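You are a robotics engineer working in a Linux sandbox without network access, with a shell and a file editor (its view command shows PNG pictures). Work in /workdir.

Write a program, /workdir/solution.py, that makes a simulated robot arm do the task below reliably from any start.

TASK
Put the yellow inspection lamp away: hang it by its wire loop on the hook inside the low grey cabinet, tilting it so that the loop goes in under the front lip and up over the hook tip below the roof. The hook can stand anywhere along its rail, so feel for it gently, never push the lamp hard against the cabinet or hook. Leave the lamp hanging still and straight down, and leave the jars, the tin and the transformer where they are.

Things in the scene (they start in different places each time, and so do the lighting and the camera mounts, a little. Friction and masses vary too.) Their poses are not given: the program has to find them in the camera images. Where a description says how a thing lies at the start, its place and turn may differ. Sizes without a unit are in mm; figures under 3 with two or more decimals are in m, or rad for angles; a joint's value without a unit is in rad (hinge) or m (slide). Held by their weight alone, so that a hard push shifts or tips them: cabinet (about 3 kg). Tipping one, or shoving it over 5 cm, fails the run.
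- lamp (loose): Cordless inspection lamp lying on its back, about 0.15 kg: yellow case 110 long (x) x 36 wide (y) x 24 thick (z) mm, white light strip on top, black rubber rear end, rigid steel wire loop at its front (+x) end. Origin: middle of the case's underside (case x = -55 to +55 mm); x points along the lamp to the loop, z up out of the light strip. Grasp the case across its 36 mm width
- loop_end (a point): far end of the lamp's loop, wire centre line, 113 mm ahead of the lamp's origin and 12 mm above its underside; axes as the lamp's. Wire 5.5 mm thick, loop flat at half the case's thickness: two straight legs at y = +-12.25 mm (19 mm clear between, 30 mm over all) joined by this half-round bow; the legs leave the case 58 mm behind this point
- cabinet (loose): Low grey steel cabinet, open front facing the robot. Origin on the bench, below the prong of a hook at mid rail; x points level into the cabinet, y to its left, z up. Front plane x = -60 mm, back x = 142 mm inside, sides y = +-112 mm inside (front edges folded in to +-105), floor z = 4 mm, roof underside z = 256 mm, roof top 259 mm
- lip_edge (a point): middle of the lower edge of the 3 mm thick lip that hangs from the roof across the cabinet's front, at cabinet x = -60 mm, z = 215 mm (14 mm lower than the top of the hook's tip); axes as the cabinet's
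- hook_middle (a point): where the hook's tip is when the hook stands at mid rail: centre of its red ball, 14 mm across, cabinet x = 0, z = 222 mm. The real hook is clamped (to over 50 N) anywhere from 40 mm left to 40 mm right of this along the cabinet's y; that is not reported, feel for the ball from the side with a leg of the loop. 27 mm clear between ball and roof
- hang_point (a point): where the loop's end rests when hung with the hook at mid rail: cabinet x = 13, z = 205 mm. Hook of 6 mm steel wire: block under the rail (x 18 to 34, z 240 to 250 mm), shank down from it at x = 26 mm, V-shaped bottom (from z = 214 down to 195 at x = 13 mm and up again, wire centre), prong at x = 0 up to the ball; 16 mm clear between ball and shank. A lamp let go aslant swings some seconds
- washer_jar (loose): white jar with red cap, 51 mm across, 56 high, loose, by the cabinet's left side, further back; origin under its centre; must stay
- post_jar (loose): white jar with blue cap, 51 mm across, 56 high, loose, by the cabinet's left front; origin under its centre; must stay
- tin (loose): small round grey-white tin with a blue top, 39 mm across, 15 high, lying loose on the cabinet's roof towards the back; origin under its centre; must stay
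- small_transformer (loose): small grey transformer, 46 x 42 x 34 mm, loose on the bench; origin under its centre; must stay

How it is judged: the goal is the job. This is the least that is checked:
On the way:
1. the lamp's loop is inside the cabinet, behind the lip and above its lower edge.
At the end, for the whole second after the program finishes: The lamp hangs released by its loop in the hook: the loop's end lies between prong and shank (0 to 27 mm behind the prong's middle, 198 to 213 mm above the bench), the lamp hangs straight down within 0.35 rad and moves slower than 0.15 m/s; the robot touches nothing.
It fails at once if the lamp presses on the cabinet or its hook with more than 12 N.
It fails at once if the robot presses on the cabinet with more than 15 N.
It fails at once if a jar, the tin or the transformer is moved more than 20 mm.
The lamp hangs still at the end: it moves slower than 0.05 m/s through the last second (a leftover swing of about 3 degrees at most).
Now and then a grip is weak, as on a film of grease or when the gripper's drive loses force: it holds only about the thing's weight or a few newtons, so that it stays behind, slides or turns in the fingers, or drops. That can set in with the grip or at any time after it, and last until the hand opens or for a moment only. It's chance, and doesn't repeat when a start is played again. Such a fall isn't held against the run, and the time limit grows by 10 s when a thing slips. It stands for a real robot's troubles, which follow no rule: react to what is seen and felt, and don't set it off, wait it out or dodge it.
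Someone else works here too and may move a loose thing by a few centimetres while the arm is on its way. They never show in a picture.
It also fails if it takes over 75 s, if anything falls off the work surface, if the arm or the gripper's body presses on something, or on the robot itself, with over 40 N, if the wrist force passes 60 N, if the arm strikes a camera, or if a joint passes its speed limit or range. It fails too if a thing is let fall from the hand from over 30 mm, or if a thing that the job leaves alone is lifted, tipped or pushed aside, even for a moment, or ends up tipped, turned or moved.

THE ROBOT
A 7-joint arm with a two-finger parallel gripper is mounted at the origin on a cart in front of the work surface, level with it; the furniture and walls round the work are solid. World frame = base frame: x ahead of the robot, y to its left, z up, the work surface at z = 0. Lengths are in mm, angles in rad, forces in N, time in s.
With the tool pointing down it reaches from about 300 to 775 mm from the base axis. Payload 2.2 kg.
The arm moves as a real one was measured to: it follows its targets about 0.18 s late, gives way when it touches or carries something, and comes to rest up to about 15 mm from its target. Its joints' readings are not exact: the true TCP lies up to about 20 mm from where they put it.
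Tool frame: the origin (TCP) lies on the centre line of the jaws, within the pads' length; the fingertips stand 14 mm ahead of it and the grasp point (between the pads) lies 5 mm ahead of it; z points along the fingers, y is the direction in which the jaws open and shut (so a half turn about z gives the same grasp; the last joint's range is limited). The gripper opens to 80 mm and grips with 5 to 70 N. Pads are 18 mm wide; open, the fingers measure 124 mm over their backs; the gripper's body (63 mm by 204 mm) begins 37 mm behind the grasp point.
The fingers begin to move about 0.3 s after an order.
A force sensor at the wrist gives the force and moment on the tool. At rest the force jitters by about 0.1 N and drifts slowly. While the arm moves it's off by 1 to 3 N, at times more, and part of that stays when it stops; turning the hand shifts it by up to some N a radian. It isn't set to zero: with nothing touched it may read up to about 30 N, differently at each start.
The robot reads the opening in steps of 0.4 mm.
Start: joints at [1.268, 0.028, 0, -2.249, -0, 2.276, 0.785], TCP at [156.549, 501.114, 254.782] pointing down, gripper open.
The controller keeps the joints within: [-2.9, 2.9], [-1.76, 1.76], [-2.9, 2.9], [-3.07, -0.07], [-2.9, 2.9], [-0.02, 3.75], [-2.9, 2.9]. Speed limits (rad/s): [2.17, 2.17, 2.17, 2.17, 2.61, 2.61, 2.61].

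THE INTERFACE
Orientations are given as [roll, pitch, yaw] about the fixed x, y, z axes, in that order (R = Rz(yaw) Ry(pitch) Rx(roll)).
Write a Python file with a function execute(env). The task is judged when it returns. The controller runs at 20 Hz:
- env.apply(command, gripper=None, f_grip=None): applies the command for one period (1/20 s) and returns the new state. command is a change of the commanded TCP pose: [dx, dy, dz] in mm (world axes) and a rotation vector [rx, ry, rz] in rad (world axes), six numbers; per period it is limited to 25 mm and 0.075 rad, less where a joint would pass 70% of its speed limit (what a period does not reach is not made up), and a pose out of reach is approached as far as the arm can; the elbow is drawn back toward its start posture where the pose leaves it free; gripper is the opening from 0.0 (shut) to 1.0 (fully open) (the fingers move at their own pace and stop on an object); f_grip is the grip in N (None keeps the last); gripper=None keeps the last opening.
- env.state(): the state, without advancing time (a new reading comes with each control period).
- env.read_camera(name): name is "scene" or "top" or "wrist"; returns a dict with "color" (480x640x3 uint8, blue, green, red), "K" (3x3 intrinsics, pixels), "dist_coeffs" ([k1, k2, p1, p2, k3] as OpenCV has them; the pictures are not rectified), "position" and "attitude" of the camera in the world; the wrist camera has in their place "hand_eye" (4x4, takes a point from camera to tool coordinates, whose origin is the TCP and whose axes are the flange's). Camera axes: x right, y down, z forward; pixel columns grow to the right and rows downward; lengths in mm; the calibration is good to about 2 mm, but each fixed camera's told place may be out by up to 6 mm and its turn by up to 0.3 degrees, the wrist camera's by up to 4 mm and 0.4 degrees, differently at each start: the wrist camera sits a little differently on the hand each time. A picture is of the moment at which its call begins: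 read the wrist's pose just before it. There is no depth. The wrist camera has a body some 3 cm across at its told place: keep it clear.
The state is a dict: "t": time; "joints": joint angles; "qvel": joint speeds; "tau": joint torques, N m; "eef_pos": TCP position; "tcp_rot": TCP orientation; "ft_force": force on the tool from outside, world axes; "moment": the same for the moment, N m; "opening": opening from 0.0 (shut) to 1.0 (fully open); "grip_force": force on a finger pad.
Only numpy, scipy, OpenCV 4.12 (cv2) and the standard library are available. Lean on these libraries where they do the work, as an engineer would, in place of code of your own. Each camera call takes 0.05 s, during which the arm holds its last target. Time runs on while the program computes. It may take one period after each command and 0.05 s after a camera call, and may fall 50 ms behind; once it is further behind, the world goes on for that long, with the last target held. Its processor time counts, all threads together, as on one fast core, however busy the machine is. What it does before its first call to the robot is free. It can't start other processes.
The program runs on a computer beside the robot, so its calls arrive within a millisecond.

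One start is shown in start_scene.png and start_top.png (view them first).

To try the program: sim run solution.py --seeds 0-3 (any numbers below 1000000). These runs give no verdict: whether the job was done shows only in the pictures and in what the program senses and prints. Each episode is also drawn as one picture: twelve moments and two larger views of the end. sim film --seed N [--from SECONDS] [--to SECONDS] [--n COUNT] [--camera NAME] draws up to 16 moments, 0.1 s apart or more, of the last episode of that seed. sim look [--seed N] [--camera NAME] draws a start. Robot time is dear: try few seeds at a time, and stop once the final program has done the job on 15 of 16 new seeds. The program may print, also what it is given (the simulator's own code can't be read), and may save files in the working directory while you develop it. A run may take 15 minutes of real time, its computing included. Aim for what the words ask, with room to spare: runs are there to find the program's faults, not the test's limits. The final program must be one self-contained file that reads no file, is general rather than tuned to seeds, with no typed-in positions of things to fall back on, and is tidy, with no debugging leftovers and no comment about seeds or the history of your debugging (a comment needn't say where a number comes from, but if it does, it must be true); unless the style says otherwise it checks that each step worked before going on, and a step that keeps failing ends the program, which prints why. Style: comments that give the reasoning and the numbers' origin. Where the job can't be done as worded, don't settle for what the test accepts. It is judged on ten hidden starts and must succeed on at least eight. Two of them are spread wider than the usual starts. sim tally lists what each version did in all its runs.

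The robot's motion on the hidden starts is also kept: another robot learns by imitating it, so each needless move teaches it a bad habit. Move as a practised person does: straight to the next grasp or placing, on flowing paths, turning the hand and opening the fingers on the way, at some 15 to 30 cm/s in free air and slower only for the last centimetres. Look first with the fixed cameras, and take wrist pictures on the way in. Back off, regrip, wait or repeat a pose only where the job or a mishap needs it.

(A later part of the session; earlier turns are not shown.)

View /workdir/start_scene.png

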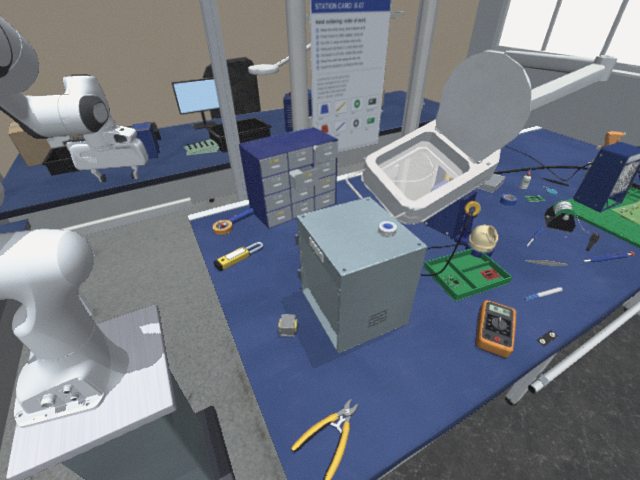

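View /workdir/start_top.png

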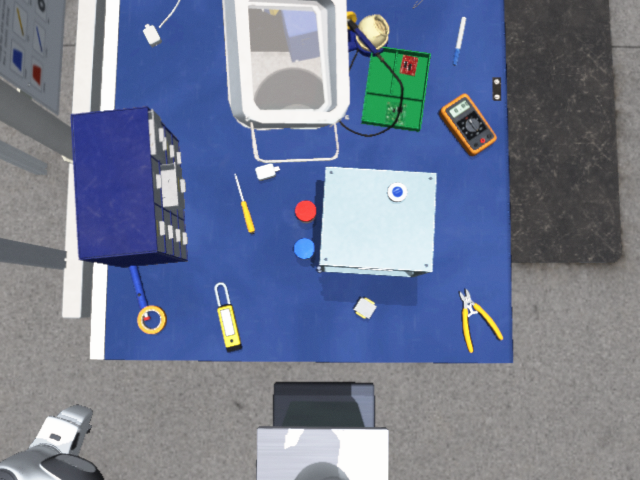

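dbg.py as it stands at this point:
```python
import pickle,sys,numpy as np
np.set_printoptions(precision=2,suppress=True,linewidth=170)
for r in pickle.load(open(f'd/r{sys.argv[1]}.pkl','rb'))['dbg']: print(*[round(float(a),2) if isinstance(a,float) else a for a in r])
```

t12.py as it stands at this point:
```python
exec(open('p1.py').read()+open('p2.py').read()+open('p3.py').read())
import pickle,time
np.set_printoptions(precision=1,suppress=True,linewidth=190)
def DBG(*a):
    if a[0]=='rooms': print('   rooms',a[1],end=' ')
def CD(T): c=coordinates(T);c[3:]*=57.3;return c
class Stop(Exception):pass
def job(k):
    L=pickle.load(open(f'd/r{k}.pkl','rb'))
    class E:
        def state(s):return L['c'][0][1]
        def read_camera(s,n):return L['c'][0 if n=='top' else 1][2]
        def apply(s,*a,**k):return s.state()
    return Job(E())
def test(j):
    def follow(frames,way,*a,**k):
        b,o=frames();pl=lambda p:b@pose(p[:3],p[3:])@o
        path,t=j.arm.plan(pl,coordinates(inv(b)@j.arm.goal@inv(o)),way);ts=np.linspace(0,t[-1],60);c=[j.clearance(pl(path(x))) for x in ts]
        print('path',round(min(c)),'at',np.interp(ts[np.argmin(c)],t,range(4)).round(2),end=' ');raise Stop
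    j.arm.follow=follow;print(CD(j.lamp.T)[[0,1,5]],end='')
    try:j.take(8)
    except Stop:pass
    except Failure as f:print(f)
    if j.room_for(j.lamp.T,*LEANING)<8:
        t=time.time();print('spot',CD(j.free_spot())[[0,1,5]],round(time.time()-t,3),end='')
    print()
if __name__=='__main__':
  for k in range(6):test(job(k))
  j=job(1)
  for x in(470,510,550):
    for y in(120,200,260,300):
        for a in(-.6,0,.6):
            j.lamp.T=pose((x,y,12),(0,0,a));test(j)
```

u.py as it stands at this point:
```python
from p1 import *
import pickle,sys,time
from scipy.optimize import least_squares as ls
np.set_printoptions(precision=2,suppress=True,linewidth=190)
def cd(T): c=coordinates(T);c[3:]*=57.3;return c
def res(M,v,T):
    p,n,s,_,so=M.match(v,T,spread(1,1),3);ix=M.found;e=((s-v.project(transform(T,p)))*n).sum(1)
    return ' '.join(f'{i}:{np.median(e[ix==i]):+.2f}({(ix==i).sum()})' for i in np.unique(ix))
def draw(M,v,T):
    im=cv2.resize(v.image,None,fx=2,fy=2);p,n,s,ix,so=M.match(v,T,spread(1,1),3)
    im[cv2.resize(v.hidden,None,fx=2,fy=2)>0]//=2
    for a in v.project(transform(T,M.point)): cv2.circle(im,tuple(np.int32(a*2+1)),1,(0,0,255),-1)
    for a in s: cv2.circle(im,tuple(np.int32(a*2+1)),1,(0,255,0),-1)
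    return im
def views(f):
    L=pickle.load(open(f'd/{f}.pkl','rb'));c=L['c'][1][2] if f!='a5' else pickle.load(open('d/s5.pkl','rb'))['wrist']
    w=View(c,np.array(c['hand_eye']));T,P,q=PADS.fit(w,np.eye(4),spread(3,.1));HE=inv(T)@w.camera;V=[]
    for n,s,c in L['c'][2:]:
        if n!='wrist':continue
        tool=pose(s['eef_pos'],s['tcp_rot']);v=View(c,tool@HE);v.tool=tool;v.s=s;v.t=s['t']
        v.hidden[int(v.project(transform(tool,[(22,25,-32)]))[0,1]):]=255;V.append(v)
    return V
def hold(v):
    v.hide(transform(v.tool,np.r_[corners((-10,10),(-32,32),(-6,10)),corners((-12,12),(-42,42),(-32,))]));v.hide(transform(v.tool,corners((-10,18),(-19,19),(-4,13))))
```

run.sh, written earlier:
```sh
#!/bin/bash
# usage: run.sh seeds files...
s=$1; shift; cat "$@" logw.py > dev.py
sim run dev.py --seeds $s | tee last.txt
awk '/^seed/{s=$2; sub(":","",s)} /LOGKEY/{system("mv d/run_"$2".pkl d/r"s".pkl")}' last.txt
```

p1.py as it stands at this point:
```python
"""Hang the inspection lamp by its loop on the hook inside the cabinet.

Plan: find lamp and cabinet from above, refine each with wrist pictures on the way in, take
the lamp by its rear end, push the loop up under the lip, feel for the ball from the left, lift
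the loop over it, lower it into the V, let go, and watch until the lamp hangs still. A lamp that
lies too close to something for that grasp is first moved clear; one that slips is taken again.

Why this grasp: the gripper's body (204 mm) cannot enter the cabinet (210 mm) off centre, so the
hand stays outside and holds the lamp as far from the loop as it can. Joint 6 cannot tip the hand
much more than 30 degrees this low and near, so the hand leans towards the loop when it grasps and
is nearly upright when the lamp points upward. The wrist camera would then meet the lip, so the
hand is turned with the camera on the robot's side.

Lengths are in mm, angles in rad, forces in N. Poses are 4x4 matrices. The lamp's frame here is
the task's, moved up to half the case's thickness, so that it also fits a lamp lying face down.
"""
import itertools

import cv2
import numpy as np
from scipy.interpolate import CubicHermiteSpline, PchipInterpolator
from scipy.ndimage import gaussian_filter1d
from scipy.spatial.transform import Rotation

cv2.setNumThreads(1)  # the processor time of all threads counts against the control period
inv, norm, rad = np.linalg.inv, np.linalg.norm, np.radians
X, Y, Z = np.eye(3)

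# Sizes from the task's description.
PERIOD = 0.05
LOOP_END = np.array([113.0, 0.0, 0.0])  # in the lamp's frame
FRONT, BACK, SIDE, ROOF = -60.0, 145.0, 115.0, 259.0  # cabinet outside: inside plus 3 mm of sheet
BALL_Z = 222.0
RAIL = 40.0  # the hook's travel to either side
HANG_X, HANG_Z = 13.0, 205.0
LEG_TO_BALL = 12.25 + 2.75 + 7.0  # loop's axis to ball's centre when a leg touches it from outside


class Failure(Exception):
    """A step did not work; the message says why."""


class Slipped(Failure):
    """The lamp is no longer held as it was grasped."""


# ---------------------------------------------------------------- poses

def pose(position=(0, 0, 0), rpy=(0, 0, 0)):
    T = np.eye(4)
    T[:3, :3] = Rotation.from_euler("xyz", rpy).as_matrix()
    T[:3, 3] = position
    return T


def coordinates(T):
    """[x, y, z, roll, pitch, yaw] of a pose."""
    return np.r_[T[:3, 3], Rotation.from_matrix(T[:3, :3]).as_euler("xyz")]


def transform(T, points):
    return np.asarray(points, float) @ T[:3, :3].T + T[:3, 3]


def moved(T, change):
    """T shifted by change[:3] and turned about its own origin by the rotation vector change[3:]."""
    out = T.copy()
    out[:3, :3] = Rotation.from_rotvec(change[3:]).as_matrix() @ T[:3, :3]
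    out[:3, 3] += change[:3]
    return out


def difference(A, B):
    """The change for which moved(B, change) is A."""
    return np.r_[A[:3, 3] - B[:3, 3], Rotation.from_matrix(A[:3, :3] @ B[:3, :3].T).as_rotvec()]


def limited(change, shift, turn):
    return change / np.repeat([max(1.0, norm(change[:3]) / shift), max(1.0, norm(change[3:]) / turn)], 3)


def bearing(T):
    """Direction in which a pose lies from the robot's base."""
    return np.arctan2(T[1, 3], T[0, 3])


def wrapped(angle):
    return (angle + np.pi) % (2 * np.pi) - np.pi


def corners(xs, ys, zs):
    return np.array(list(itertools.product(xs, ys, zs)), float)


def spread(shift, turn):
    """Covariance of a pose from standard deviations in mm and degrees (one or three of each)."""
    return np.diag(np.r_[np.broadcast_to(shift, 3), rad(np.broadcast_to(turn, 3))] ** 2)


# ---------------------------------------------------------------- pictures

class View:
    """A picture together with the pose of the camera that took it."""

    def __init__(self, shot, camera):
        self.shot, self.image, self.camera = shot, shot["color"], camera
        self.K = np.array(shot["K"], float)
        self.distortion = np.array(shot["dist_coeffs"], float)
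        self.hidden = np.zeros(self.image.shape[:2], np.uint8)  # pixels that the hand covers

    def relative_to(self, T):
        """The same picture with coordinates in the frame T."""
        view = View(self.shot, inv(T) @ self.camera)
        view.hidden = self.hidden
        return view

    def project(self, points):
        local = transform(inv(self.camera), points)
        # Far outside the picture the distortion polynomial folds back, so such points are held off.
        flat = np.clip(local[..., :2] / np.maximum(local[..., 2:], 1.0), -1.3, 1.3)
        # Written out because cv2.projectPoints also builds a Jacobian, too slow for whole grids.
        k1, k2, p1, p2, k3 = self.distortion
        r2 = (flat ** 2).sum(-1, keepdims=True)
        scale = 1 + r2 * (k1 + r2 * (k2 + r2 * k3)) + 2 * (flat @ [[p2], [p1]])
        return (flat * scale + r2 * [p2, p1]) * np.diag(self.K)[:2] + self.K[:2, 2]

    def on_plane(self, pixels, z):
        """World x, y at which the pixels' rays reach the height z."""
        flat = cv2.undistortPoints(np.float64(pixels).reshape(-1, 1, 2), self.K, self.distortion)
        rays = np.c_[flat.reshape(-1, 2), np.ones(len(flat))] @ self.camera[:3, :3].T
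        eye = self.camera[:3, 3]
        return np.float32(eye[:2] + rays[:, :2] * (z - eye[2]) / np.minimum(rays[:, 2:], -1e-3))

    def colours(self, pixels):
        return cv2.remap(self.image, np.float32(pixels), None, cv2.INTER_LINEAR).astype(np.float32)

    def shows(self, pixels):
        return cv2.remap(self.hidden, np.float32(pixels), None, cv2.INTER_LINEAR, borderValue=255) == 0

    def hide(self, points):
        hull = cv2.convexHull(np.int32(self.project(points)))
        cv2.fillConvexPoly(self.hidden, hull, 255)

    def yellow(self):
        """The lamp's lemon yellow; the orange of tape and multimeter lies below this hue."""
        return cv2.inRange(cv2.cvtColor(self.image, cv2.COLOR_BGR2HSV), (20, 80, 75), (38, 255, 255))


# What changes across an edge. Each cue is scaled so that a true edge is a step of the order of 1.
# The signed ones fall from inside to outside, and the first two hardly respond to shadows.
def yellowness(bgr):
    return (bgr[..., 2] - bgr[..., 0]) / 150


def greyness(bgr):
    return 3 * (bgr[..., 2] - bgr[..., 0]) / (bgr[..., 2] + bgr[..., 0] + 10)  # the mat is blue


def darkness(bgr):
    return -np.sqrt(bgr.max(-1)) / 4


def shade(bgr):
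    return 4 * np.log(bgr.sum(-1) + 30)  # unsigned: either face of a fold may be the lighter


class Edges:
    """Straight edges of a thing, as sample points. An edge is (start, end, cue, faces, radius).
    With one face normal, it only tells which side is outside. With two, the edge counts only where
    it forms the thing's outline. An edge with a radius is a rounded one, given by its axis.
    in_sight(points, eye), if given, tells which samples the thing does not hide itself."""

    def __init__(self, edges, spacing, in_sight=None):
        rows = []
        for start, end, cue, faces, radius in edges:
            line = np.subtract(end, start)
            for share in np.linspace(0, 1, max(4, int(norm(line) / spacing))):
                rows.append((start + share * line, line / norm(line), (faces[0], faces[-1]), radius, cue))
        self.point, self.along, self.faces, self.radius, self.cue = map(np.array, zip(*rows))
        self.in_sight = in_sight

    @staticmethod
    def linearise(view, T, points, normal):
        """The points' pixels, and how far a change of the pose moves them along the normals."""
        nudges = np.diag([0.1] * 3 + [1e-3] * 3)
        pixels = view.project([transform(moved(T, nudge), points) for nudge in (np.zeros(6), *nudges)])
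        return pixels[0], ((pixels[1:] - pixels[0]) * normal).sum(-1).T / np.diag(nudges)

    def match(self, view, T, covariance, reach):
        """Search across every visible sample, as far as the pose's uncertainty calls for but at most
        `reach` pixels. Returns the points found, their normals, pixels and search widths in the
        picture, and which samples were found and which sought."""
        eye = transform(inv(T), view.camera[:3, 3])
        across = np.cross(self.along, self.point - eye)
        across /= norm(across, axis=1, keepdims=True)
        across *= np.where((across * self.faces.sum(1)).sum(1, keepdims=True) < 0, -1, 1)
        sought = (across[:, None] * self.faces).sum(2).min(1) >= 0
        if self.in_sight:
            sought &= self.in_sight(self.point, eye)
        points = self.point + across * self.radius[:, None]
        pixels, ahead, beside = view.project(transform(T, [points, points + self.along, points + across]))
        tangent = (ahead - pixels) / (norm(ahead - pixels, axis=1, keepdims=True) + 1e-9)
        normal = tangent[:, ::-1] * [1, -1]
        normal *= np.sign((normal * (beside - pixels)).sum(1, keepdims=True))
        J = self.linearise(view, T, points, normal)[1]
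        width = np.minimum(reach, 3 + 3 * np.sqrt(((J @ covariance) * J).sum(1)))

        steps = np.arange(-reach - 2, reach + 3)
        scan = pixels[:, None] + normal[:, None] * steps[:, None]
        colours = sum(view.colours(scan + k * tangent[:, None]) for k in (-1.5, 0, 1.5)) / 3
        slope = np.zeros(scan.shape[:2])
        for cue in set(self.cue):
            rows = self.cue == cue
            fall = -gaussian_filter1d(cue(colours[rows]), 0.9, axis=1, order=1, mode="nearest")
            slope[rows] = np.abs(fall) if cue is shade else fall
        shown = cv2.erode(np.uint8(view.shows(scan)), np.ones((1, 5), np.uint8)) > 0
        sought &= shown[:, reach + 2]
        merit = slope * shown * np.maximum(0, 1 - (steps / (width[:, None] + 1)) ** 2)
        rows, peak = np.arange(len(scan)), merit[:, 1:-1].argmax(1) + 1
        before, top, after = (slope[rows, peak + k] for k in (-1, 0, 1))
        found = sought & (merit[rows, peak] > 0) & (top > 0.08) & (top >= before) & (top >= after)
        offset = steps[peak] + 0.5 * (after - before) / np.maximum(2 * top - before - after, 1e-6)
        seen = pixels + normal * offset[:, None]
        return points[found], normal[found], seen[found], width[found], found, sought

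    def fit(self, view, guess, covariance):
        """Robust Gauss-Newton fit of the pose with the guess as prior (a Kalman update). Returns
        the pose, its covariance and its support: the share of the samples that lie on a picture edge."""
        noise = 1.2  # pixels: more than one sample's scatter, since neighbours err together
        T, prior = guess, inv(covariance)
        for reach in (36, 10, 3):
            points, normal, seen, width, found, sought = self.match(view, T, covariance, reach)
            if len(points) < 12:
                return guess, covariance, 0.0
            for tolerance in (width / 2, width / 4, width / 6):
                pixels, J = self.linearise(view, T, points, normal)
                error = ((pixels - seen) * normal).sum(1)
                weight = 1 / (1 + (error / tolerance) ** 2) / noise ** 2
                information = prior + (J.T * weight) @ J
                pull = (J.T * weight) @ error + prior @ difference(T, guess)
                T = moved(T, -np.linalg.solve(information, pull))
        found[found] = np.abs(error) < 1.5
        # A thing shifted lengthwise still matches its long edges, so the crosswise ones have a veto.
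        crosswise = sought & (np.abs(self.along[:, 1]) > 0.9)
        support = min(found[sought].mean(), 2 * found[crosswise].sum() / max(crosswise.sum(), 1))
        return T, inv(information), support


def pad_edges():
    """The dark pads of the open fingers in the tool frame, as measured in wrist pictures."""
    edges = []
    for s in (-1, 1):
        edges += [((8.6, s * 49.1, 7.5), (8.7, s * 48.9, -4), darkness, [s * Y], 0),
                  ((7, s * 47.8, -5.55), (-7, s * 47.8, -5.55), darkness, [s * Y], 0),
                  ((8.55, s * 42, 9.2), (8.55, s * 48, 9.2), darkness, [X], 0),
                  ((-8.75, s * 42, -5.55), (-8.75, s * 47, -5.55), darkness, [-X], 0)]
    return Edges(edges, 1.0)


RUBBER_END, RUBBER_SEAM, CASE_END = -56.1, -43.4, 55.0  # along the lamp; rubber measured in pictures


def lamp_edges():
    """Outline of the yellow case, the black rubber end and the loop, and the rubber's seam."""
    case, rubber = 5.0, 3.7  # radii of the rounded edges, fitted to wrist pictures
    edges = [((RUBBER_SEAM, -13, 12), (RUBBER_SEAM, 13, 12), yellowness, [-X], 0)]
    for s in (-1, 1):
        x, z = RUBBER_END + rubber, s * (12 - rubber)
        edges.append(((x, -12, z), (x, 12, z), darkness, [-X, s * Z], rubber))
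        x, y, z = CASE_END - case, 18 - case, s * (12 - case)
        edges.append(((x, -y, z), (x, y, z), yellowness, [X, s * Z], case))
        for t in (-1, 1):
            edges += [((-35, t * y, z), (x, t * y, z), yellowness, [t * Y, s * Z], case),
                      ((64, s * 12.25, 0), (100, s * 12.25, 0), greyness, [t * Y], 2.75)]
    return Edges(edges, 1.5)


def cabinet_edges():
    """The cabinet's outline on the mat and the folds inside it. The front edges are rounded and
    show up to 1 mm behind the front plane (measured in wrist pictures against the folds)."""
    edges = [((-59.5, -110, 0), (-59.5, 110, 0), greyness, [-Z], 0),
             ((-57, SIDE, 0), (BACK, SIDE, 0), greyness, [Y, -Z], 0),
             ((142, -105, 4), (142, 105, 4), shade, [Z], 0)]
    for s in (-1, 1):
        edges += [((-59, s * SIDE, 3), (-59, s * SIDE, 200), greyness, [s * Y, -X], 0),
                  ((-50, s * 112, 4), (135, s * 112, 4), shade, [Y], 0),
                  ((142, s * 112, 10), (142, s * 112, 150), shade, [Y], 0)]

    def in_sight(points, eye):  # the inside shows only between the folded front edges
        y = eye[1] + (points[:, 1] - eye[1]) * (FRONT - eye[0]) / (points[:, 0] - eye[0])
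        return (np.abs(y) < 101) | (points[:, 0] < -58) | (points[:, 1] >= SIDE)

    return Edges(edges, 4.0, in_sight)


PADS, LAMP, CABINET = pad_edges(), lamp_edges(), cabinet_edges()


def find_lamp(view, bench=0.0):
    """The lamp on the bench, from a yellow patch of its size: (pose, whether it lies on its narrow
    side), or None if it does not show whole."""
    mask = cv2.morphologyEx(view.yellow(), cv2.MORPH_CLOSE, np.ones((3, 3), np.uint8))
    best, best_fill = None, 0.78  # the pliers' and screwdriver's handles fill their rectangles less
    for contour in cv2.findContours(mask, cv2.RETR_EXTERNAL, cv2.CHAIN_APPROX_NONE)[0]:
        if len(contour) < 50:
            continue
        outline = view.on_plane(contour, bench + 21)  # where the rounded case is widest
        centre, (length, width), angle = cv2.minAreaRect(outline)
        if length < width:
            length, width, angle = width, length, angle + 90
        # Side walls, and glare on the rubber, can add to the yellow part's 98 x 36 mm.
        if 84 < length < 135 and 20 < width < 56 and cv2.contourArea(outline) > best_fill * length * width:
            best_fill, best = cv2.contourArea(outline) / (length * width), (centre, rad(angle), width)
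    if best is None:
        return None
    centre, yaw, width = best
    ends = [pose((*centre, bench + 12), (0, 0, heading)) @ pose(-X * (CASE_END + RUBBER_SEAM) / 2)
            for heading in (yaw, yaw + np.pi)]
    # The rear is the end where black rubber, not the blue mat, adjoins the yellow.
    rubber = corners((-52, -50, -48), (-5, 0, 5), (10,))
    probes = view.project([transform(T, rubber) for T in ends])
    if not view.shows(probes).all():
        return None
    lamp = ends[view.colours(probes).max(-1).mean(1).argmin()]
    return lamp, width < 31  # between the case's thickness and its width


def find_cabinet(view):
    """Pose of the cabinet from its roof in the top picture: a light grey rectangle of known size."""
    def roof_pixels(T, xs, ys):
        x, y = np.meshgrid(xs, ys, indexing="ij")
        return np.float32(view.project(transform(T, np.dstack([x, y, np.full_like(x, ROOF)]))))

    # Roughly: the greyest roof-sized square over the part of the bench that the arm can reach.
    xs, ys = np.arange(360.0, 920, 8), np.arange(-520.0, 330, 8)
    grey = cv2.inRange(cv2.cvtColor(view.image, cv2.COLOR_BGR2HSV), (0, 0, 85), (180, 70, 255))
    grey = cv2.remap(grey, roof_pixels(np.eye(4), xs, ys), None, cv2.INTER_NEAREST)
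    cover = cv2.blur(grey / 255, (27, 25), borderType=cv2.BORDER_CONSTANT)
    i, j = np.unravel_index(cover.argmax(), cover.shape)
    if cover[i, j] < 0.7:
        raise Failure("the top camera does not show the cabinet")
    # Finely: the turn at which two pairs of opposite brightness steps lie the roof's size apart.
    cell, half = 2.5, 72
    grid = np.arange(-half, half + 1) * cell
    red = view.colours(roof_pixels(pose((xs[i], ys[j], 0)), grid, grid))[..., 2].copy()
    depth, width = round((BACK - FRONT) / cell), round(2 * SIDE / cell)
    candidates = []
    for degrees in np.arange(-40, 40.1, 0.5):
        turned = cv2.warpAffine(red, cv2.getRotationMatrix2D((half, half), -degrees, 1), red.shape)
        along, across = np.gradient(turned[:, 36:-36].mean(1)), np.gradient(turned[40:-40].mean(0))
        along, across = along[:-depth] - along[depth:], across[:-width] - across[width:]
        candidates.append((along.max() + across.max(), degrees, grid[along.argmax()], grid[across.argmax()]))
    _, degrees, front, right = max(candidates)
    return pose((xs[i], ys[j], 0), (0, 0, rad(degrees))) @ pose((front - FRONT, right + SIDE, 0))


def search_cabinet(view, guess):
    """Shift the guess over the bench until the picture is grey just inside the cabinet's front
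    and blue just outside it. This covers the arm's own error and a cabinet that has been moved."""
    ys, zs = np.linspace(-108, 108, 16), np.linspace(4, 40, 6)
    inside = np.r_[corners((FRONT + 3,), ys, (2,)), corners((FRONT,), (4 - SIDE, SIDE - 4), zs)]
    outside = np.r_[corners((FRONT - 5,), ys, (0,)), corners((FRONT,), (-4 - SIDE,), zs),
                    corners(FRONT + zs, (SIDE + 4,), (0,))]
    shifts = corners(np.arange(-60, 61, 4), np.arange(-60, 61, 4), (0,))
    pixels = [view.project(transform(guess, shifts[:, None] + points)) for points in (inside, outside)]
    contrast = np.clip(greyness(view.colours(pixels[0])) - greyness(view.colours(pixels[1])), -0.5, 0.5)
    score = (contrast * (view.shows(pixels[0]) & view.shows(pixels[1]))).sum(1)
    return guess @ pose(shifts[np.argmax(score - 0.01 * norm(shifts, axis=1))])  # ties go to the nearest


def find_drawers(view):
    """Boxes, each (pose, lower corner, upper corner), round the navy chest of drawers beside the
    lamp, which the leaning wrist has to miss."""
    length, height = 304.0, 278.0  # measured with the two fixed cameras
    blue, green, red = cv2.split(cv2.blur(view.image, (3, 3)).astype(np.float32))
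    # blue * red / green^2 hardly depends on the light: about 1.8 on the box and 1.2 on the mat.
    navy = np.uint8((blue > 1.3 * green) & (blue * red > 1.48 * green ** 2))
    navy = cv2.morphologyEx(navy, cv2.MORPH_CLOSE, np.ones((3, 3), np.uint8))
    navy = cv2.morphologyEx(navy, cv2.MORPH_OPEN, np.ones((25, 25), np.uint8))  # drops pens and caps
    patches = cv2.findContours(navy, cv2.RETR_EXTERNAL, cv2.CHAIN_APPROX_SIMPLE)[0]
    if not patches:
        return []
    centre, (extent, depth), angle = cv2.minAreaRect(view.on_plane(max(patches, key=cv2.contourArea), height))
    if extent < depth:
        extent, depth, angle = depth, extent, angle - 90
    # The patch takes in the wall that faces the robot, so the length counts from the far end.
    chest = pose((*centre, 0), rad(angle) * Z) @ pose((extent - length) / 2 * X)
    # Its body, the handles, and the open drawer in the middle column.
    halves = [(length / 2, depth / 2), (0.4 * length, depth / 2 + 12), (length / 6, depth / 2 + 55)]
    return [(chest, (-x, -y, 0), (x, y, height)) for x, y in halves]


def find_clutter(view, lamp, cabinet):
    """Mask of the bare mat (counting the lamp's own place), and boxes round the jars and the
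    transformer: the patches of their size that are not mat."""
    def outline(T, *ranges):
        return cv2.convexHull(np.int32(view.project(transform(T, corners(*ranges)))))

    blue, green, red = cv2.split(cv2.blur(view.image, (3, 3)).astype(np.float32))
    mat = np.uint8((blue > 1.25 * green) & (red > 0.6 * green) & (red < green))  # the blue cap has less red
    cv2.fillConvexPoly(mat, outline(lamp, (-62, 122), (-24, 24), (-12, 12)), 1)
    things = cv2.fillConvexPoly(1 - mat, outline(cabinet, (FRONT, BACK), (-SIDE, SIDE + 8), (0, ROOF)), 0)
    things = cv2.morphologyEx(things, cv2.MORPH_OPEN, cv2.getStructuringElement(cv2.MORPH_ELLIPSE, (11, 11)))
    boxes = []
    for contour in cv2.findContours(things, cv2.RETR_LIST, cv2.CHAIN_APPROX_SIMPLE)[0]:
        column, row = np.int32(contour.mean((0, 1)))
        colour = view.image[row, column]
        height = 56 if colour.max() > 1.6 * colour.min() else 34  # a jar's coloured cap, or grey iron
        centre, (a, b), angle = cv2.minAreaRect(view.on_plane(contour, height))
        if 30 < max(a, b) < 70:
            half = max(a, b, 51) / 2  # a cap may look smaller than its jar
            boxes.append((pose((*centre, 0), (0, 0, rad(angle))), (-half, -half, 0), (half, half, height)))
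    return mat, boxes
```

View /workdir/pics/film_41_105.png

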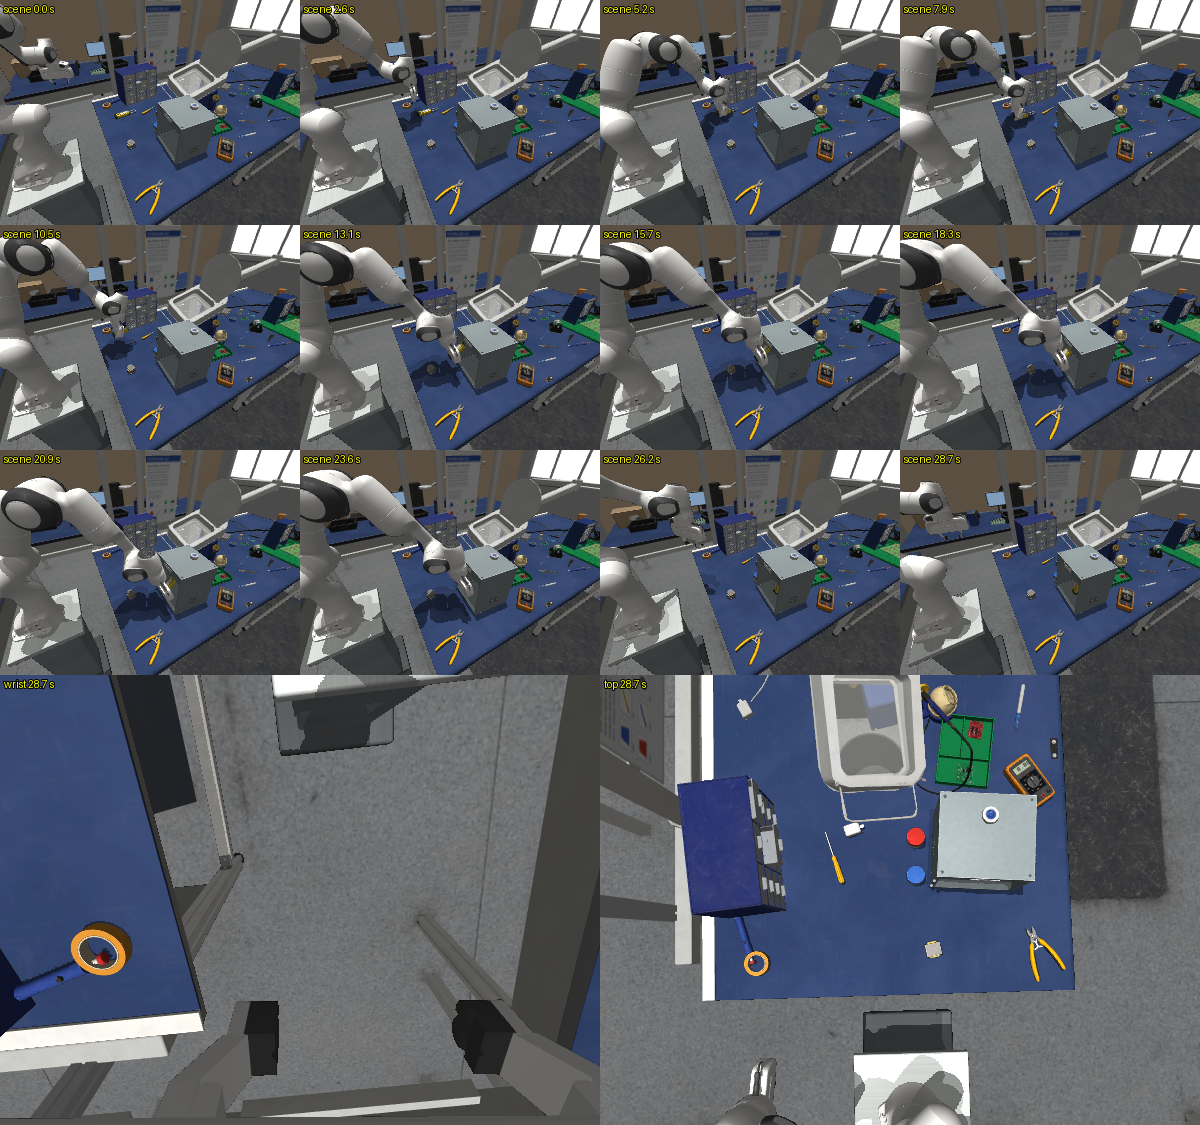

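```bash
cd /workdir; sim film --seed 105 --from 17 --to 23 --n 16 --camera wrist; cp $(ls -t pics/part_*_105.png | head -1) b.png;  ./run.sh 105 p1.py p2.py p3.py; python3 summ.py 105; python3 dbg.py 105 | grep -E "held|grasp| seat [TF]" | cut -c1-120
```

View /workdir/b.png

```text
picture: /workdir/pics/part_2_105.png
seed 105: ran (36.5 s)
  peaks (forces smoothed over 0.04 s; joint_speed as a share of its limit): {'wrist_N': 2.86, 'joint_speed': 0.61}; upsets: ['lamp was moved 29 mm at 2.1 s']
  printed:
    The lamp hangs still on the hook.
    LOGKEY 474417
seed 105 drawn, picture: /workdir/pics/film_42_105.png
1 run
== 105
  rooms 0.1 [13.5]
  rooms 2.4 [-15.   16.2]
  rooms 7.2 [38.4]
  grasp 9.2 [-0.7 -0.   0.3 -0.   0.1 -0. ] [-0.   0.3 -0.4  0.   0.1 -0. ] pads [ 2.2  3.3 -0.8] 1.0 lamp sup [0.91, 0.91, 0.91, 0.99, 1.0, 0.86, 0.88, 1.0, 1.0, 1.0, 1.0, 1.0]
  cab [ 673.  -196.3   15.    -1.    -1.3   -3.3] err at lip [ 3.3  2.2 -1.3] z at lip 200.5 sup min [0.9, 0.9, 0.9] held sup 0.63 held max 3.5
  in t 9.3-13.6 F [0.8 0.7 0.6]  feel t 13.6-16.4 F [0.1 1.5 0.2] pre 0.11 xz [ 12.7 230.5] [ 14.5 232.3]  over t 16.4-20.2 F [0.3 2.  0.4] late [0.3 2.  0.4] ball 11.2 max [ 20.3 244.5]  seat t 20.2-21.5 F [0.6 0.3 1.2]
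  hook [-7.2] seat True False [ 14.1  -7.8 205.3] [ 13.   -7.7 206. ] -7.2 end (array([ 3.8, -9.2], dtype=float32), array([3. , 1.6], dtype=float32))
  q [-0.56, -0.02, -0.29, -2.63, -0.19, 2.09, -2.78] [1.27, 0.64, 0.22, -1.98, 0.17, 3.04, 0.79]
9.25 grasp [-0.71 -0.    0.35 -0.    0.08 -0.  ] [-0.03  0.32 -0.41  0.    0.08 -0.  ] [ 0.14  0.28 -2.6   0.    1.17 -0
9.5 held 0.27 [-0.01  0.12 -0.08  0.    0.08 -0.  ] 0.7
9.75 held 0.15 [-0.02 -0.02 -0.02 -0.    0.06 -0.  ] 0.76
10.0 held 0.14 [-0.02 -0.01 -0.01  0.    0.07 -0.  ] 0.76
10.25 held 0.37 [-0.04 -0.02 -0.04  0.    0.16 -0.  ] 0.78
10.5 held 0.37 [-0.03 -0.02 -0.03  0.    0.17 -0.  ] 0.78
10.75 held 0.19 [ 0.    0.02  0.13  0.   -0.03 -0.  ] 0.78
11.0 held 0.2 [ 0.01  0.04  0.15  0.   -0.02 -0.  ] 0.76
11.25 held 0.15 [ 0.04  0.13 -0.05  0.    0.   -0.  ] 0.72
11.5 held 0.67 [-0.01  0.2   0.36  0.   -0.14 -0.  ] 0.72
11.75 held 0.67 [-0.02  0.21  0.36  0.   -0.14 -0.  ] 0.74
12.0 held 0.16 [ 0.    0.16 -0.01  0.   -0.02 -0.  ] 0.78
12.25 held 0.69 [-0.02  0.23  0.35  0.   -0.16 -0.  ] 0.74
12.5 held 0.78 [-0.06  0.23  0.38  0.   -0.18 -0.  ] 0.78
12.75 held 0.7 [-0.08  0.22  0.38  0.   -0.14 -0.  ] 0.7
13.0 held 0.58 [-0.1   0.22  0.38  0.   -0.07 -0.  ] 0.76
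13.25 held 2.04 [-0.2   0.34  1.39  0.   -0.31 -0.  ] 0.7
13.5 held 2.0 [-0.2   0.34  1.4   0.   -0.29 -0.  ] 0.72
14.1 held 0.61 [-0.1   0.21  0.39  0.   -0.09 -0.  ] 0.76
14.7 held 2.12 [-0.19  0.34  1.38  0.   -0.36 -0.  ] 0.7
15.3 held 0.62 [-0.1   0.22  0.38  0.   -0.1  -0.  ] 0.76
15.9 held 1.94 [-0.18  0.24  1.26 -0.   -0.33 -0.  ] 0.72
16.5 held 3.19 [-0.3   0.3   2.25 -0.   -0.46 -0.  ] 0.7
16.9 held 3.44 [-0.28  0.38  2.25 -0.   -0.58 -0.  ] 0.7
17.3 held 3.4 [-0.29  0.38  2.26 -0.   -0.56 -0.  ] 0.72
17.7 held 2.17 [-0.15  0.25  1.26 -0.   -0.46 -0.  ] 0.63
18.1 held 2.06 [-0.18  0.34  1.41  0.   -0.32 -0.  ] 0.67
18.5 held 3.45 [-0.28  0.43  2.34 -0.   -0.54 -0.  ] 0.67
18.9 held 2.05 [-0.21  0.34  1.4   0.   -0.31 -0.  ] 0.74
19.3 held 3.41 [-0.29  0.39  2.26 -0.   -0.57 -0.  ] 0.72
19.7 held 3.45 [-0.28  0.39  2.25 -0.   -0.59 -0.  ] 0.7
20.1 held 2.52 [-0.11  0.25  1.15  0.   -0.69 -0.  ] 0.72
21.6 seat True False [ 14.07  -7.8  205.31] [ 13.02  -7.68 206.04] -7.17
```

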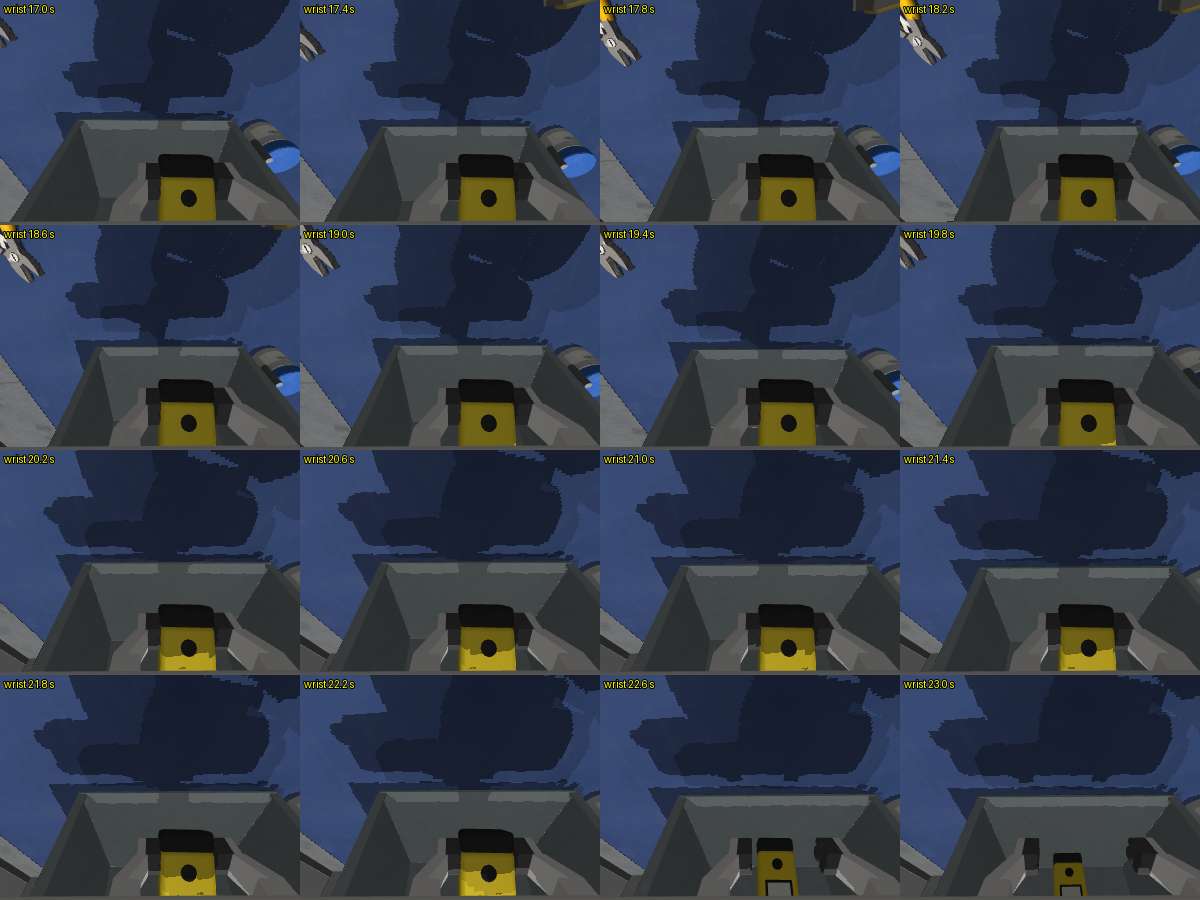

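```bash
cd /workdir; cat > t18.py <<'E'
from t12 import *
import u
np.set_printoptions(precision=2)
I=[]
for k in (105,0,3,4,12,14,20,23):
    L=pickle.load(open(f'd/r{k}.pkl','rb'));D=L['dbg'];g=[r for r in D if r[1]=='grasp'][-1];G=inv(grasp())@pose(g[3][:3],rad(g[3][3:]))
    V=[v for v in u.views(f'r{k}') if v.t>g[0]-.1 and abs(v.s['opening']*80-35.5)<1]
    if k==14:V=V[6:]
    for sp in((.05,3,.05),(1,3,1)):
        F=[LAMP.fit(v.relative_to(v.tool),G,spread((2,.5 if sp[0]<1 else 1,2),sp)) for v in V]
        P=np.array([transform(inv(G)@f[0],LOOP_END)-LOOP_END for f in F]);S=[f[2] for f in F]
        print(k,sp,'sup',round(min(S),2),round(np.median(S),2),'first',P[0],'dev',abs(P-P[0]).max(0),'rpy',CD(inv(G)@F[0][0])[3:])
        if k==105:
          for i in(0,-3):
            v=V[i].relative_to(V[i].tool);p,n,s,*_=LAMP.match(v,F[i][0],spread(1,1),5);im=cv2.resize(v.image,None,fx=3,fy=3)
            for a in v.project(transform(F[i][0],p)):cv2.circle(im,tuple(np.int32(a*3+1.5)),2,(0,0,255),-1)
            for a in s:cv2.circle(im,tuple(np.int32(a*3+1.5)),2,(0,255,0),-1)
            I.append(im[990:,900:1500])
cv2.imwrite('a.png',np.vstack([np.hstack(I[:2]),np.hstack(I[2:])]))
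E
python3 t18.py
```

View /workdir/a.png

```text
105 (0.05, 3, 0.05) sup 0.63 0.72 first [ 0.15 -0.04 -4.26] dev [0.25 0.42 3.34] rpy [ 0.    1.05 -0.  ]
105 (1, 3, 1) sup 0.83 0.89 first [ 0.01 -1.1  -2.02] dev [0.23 0.21 5.29] rpy [ 0.26  0.7  -0.85]
0 (0.05, 3, 0.05) sup 0.66 0.79 first [ 0.05  0.24 -3.05] dev [0.1  0.1  0.54] rpy [ 0.    0.86 -0.01]
0 (1, 3, 1) sup 0.83 0.87 first [ 0.12 -1.27 -4.85] dev [0.08 0.09 0.62] rpy [ 0.54  1.24 -0.74]
3 (0.05, 3, 0.05) sup 0.89 0.98 first [ 0.39  0.44 -0.7 ] dev [0.13 0.11 0.93] rpy [ 0.    0.27 -0.  ]
3 (1, 3, 1) sup 0.93 0.98 first [ 0.43  0.17 -1.24] dev [0.09 0.33 0.75] rpy [ 0.14  0.36 -0.16]
4 (0.05, 3, 0.05) sup 0.93 0.95 first [0.33 0.09 0.74] dev [0.05 0.05 0.48] rpy [-0.    0.01 -0.  ]
4 (1, 3, 1) sup 0.89 0.93 first [ 0.34 -0.13  0.64] dev [0.05 0.18 0.67] rpy [-0.1   0.03 -0.09]
12 (0.05, 3, 0.05) sup 0.81 0.85 first [ 0.04  0.25 -2.31] dev [0.07 0.24 1.58] rpy [ 0.    0.6  -0.01]
12 (1, 3, 1) sup 0.98 0.98 first [ 0.14 -0.47 -4.54] dev [0.05 0.09 0.39] rpy [ 0.5   1.01 -0.48]
14 (0.05, 3, 0.05) sup 0.77 0.81 first [ -0.92  -0.01 -11.45] dev [0.24 0.36 1.25] rpy [0.   4.45 0.  ]
14 (1, 3, 1) sup 0.71 0.81 first [ -0.91   0.5  -12.18] dev [0.23 0.92 1.75] rpy [0.65 4.58 0.12]
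20 (0.05, 3, 0.05) sup 0.81 0.88 first [ 0.04  0.21 -2.86] dev [0.15 0.18 0.74] rpy [ 0.    0.77 -0.01]
20 (1, 3, 1) sup 0.89 0.94 first [ 0.08 -1.53 -4.02] dev [0.21 0.47 2.11] rpy [ 0.39  1.02 -0.78]
23 (0.05, 3, 0.05) sup 0.88 0.9 first [ 0.01  0.19 -2.35] dev [0.06 0.05 0.54] rpy [ 0.    0.66 -0.  ]
23 (1, 3, 1) sup 0.86 0.88 first [ 0.06 -0.17 -3.39] dev [0.1  0.28 1.35] rpy [ 0.31  0.86 -0.24]
```

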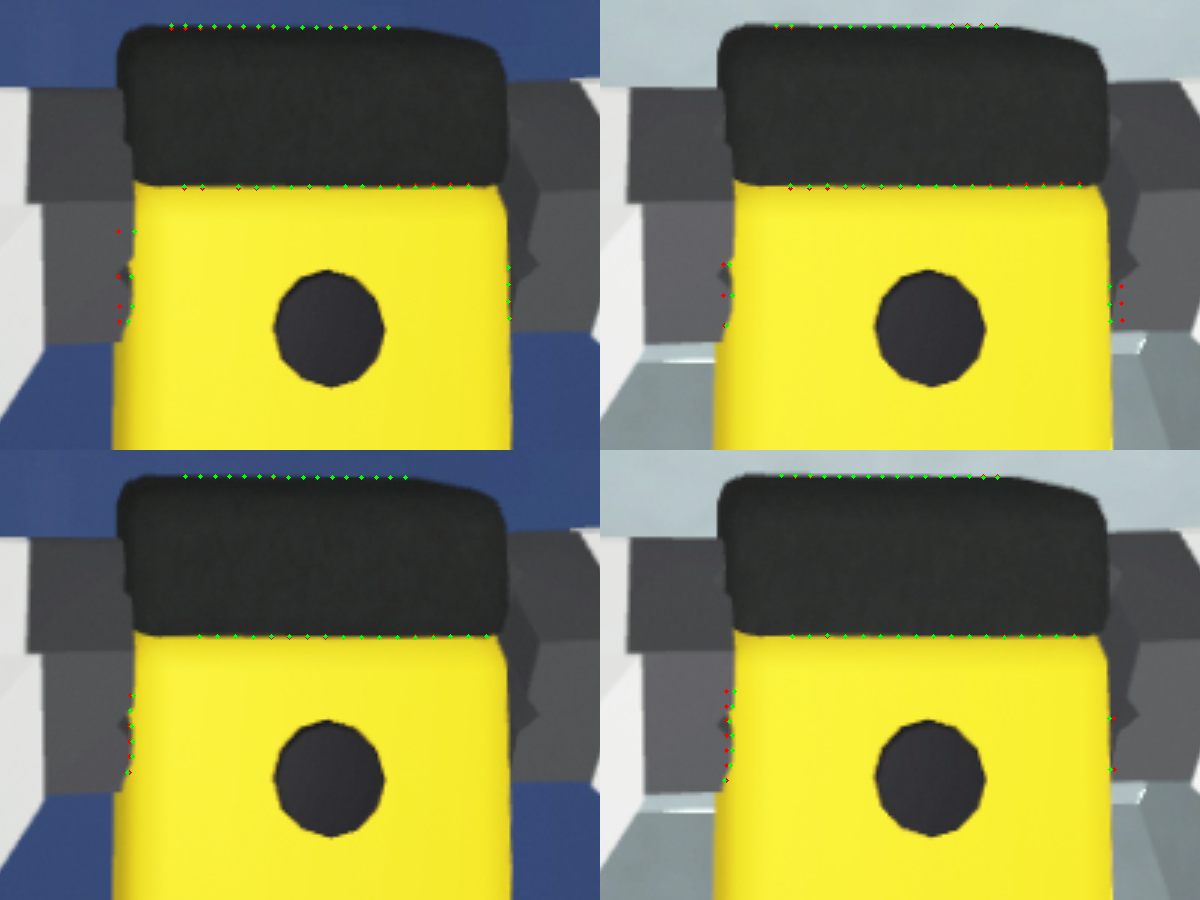

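```bash
cd /workdir; cat > t19.py <<'E'
from u import *
I=[]
for k in (105,0,1,3,4,8,12,14,20,23):
    v=[v for v in views(f'r{k}') if abs(v.s['opening']*80-35.5)<1][2];r=v.hidden[:,0].argmax();print(k,r,end='; ')
    im=v.image.copy();cv2.line(im,(0,r),(640,r),(0,0,255),1);I.append(im[340:])
cv2.imwrite('a.png',np.hstack([np.vstack(I[:5]),np.vstack(I[5:])]))
E
python3 t19.py; sed -i 's/((-35, t \* y, z), (x, t/((-25, t * y, z), (x, t/' p1.py; cp a.png b.png; echo; python3 t18.py
```

View /workdir/b.png

```text
105 442; 0 457; 1 455; 3 450; 4 430; 8 454; 12 450; 14 455; 20 450; 23 463; 
105 (0.05, 3, 0.05) sup 0.82 0.91 first [-0.07  0.15 -0.86] dev [0.07 0.02 0.86] rpy [ 0.    0.53 -0.01]
105 (1, 3, 1) sup 1.0 1.0 first [-0.06 -1.56 -0.92] dev [0.08 0.18 0.72] rpy [ 0.13  0.5  -0.81]
0 (0.05, 3, 0.05) sup 0.8 0.91 first [-0.1  -0.   -1.08] dev [0.07 0.   0.23] rpy [ 0.    0.59 -0.  ]
0 (1, 3, 1) sup 0.94 0.97 first [-0.11 -1.81 -1.03] dev [0.05 0.26 0.24] rpy [ 0.13  0.54 -0.81]
3 (0.05, 3, 0.05) sup 0.91 1.0 first [ 0.37 -0.06 -0.37] dev [0.1  0.1  0.34] rpy [ 0.    0.21 -0.  ]
3 (1, 3, 1) sup 0.94 1.0 first [ 0.37 -0.35 -0.35] dev [0.1  0.35 0.4 ] rpy [ 0.01  0.2  -0.12]
4 (0.05, 3, 0.05) sup 1.0 1.0 first [ 0.39 -0.   -0.33] dev [0.06 0.   0.33] rpy [ 0.    0.19 -0.  ]
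4 (1, 3, 1) sup 1.0 1.0 first [ 0.38 -0.09 -0.34] dev [0.06 0.12 0.32] rpy [ 0.    0.2  -0.05]
12 (0.05, 3, 0.05) sup 0.89 0.94 first [-0.06  0.13 -0.47] dev [0.03 0.06 0.34] rpy [ 0.    0.28 -0.  ]
12 (1, 3, 1) sup 1.0 1.0 first [-0.06 -0.91 -0.54] dev [0.04 0.13 0.31] rpy [ 0.1  0.3 -0.5]
14 (0.05, 3, 0.05) sup 0.97 0.97 first [-1.05  0.05 -6.41] dev [0.21 0.13 1.18] rpy [-0.    3.49  0.  ]
14 (1, 3, 1) sup 0.97 0.97 first [-1.05  0.19 -6.41] dev [0.21 0.57 1.18] rpy [-0.01  3.48  0.04]
20 (0.05, 3, 0.05) sup 0.83 0.91 first [-0.06  0.15 -0.63] dev [0.12 0.31 0.89] rpy [ 0.    0.38 -0.01]
20 (1, 3, 1) sup 0.97 1.0 first [-0.07 -1.72 -0.84] dev [0.12 0.34 0.71] rpy [ 0.1   0.44 -0.79]
23 (0.05, 3, 0.05) sup 0.95 0.97 first [-0.09 -0.02 -0.67] dev [0.04 0.13 0.24] rpy [ 0.    0.36 -0.  ]
23 (1, 3, 1) sup 0.95 1.0 first [-0.09 -0.41 -0.66] dev [0.04 0.29 0.19] rpy [ 0.05  0.36 -0.23]
```

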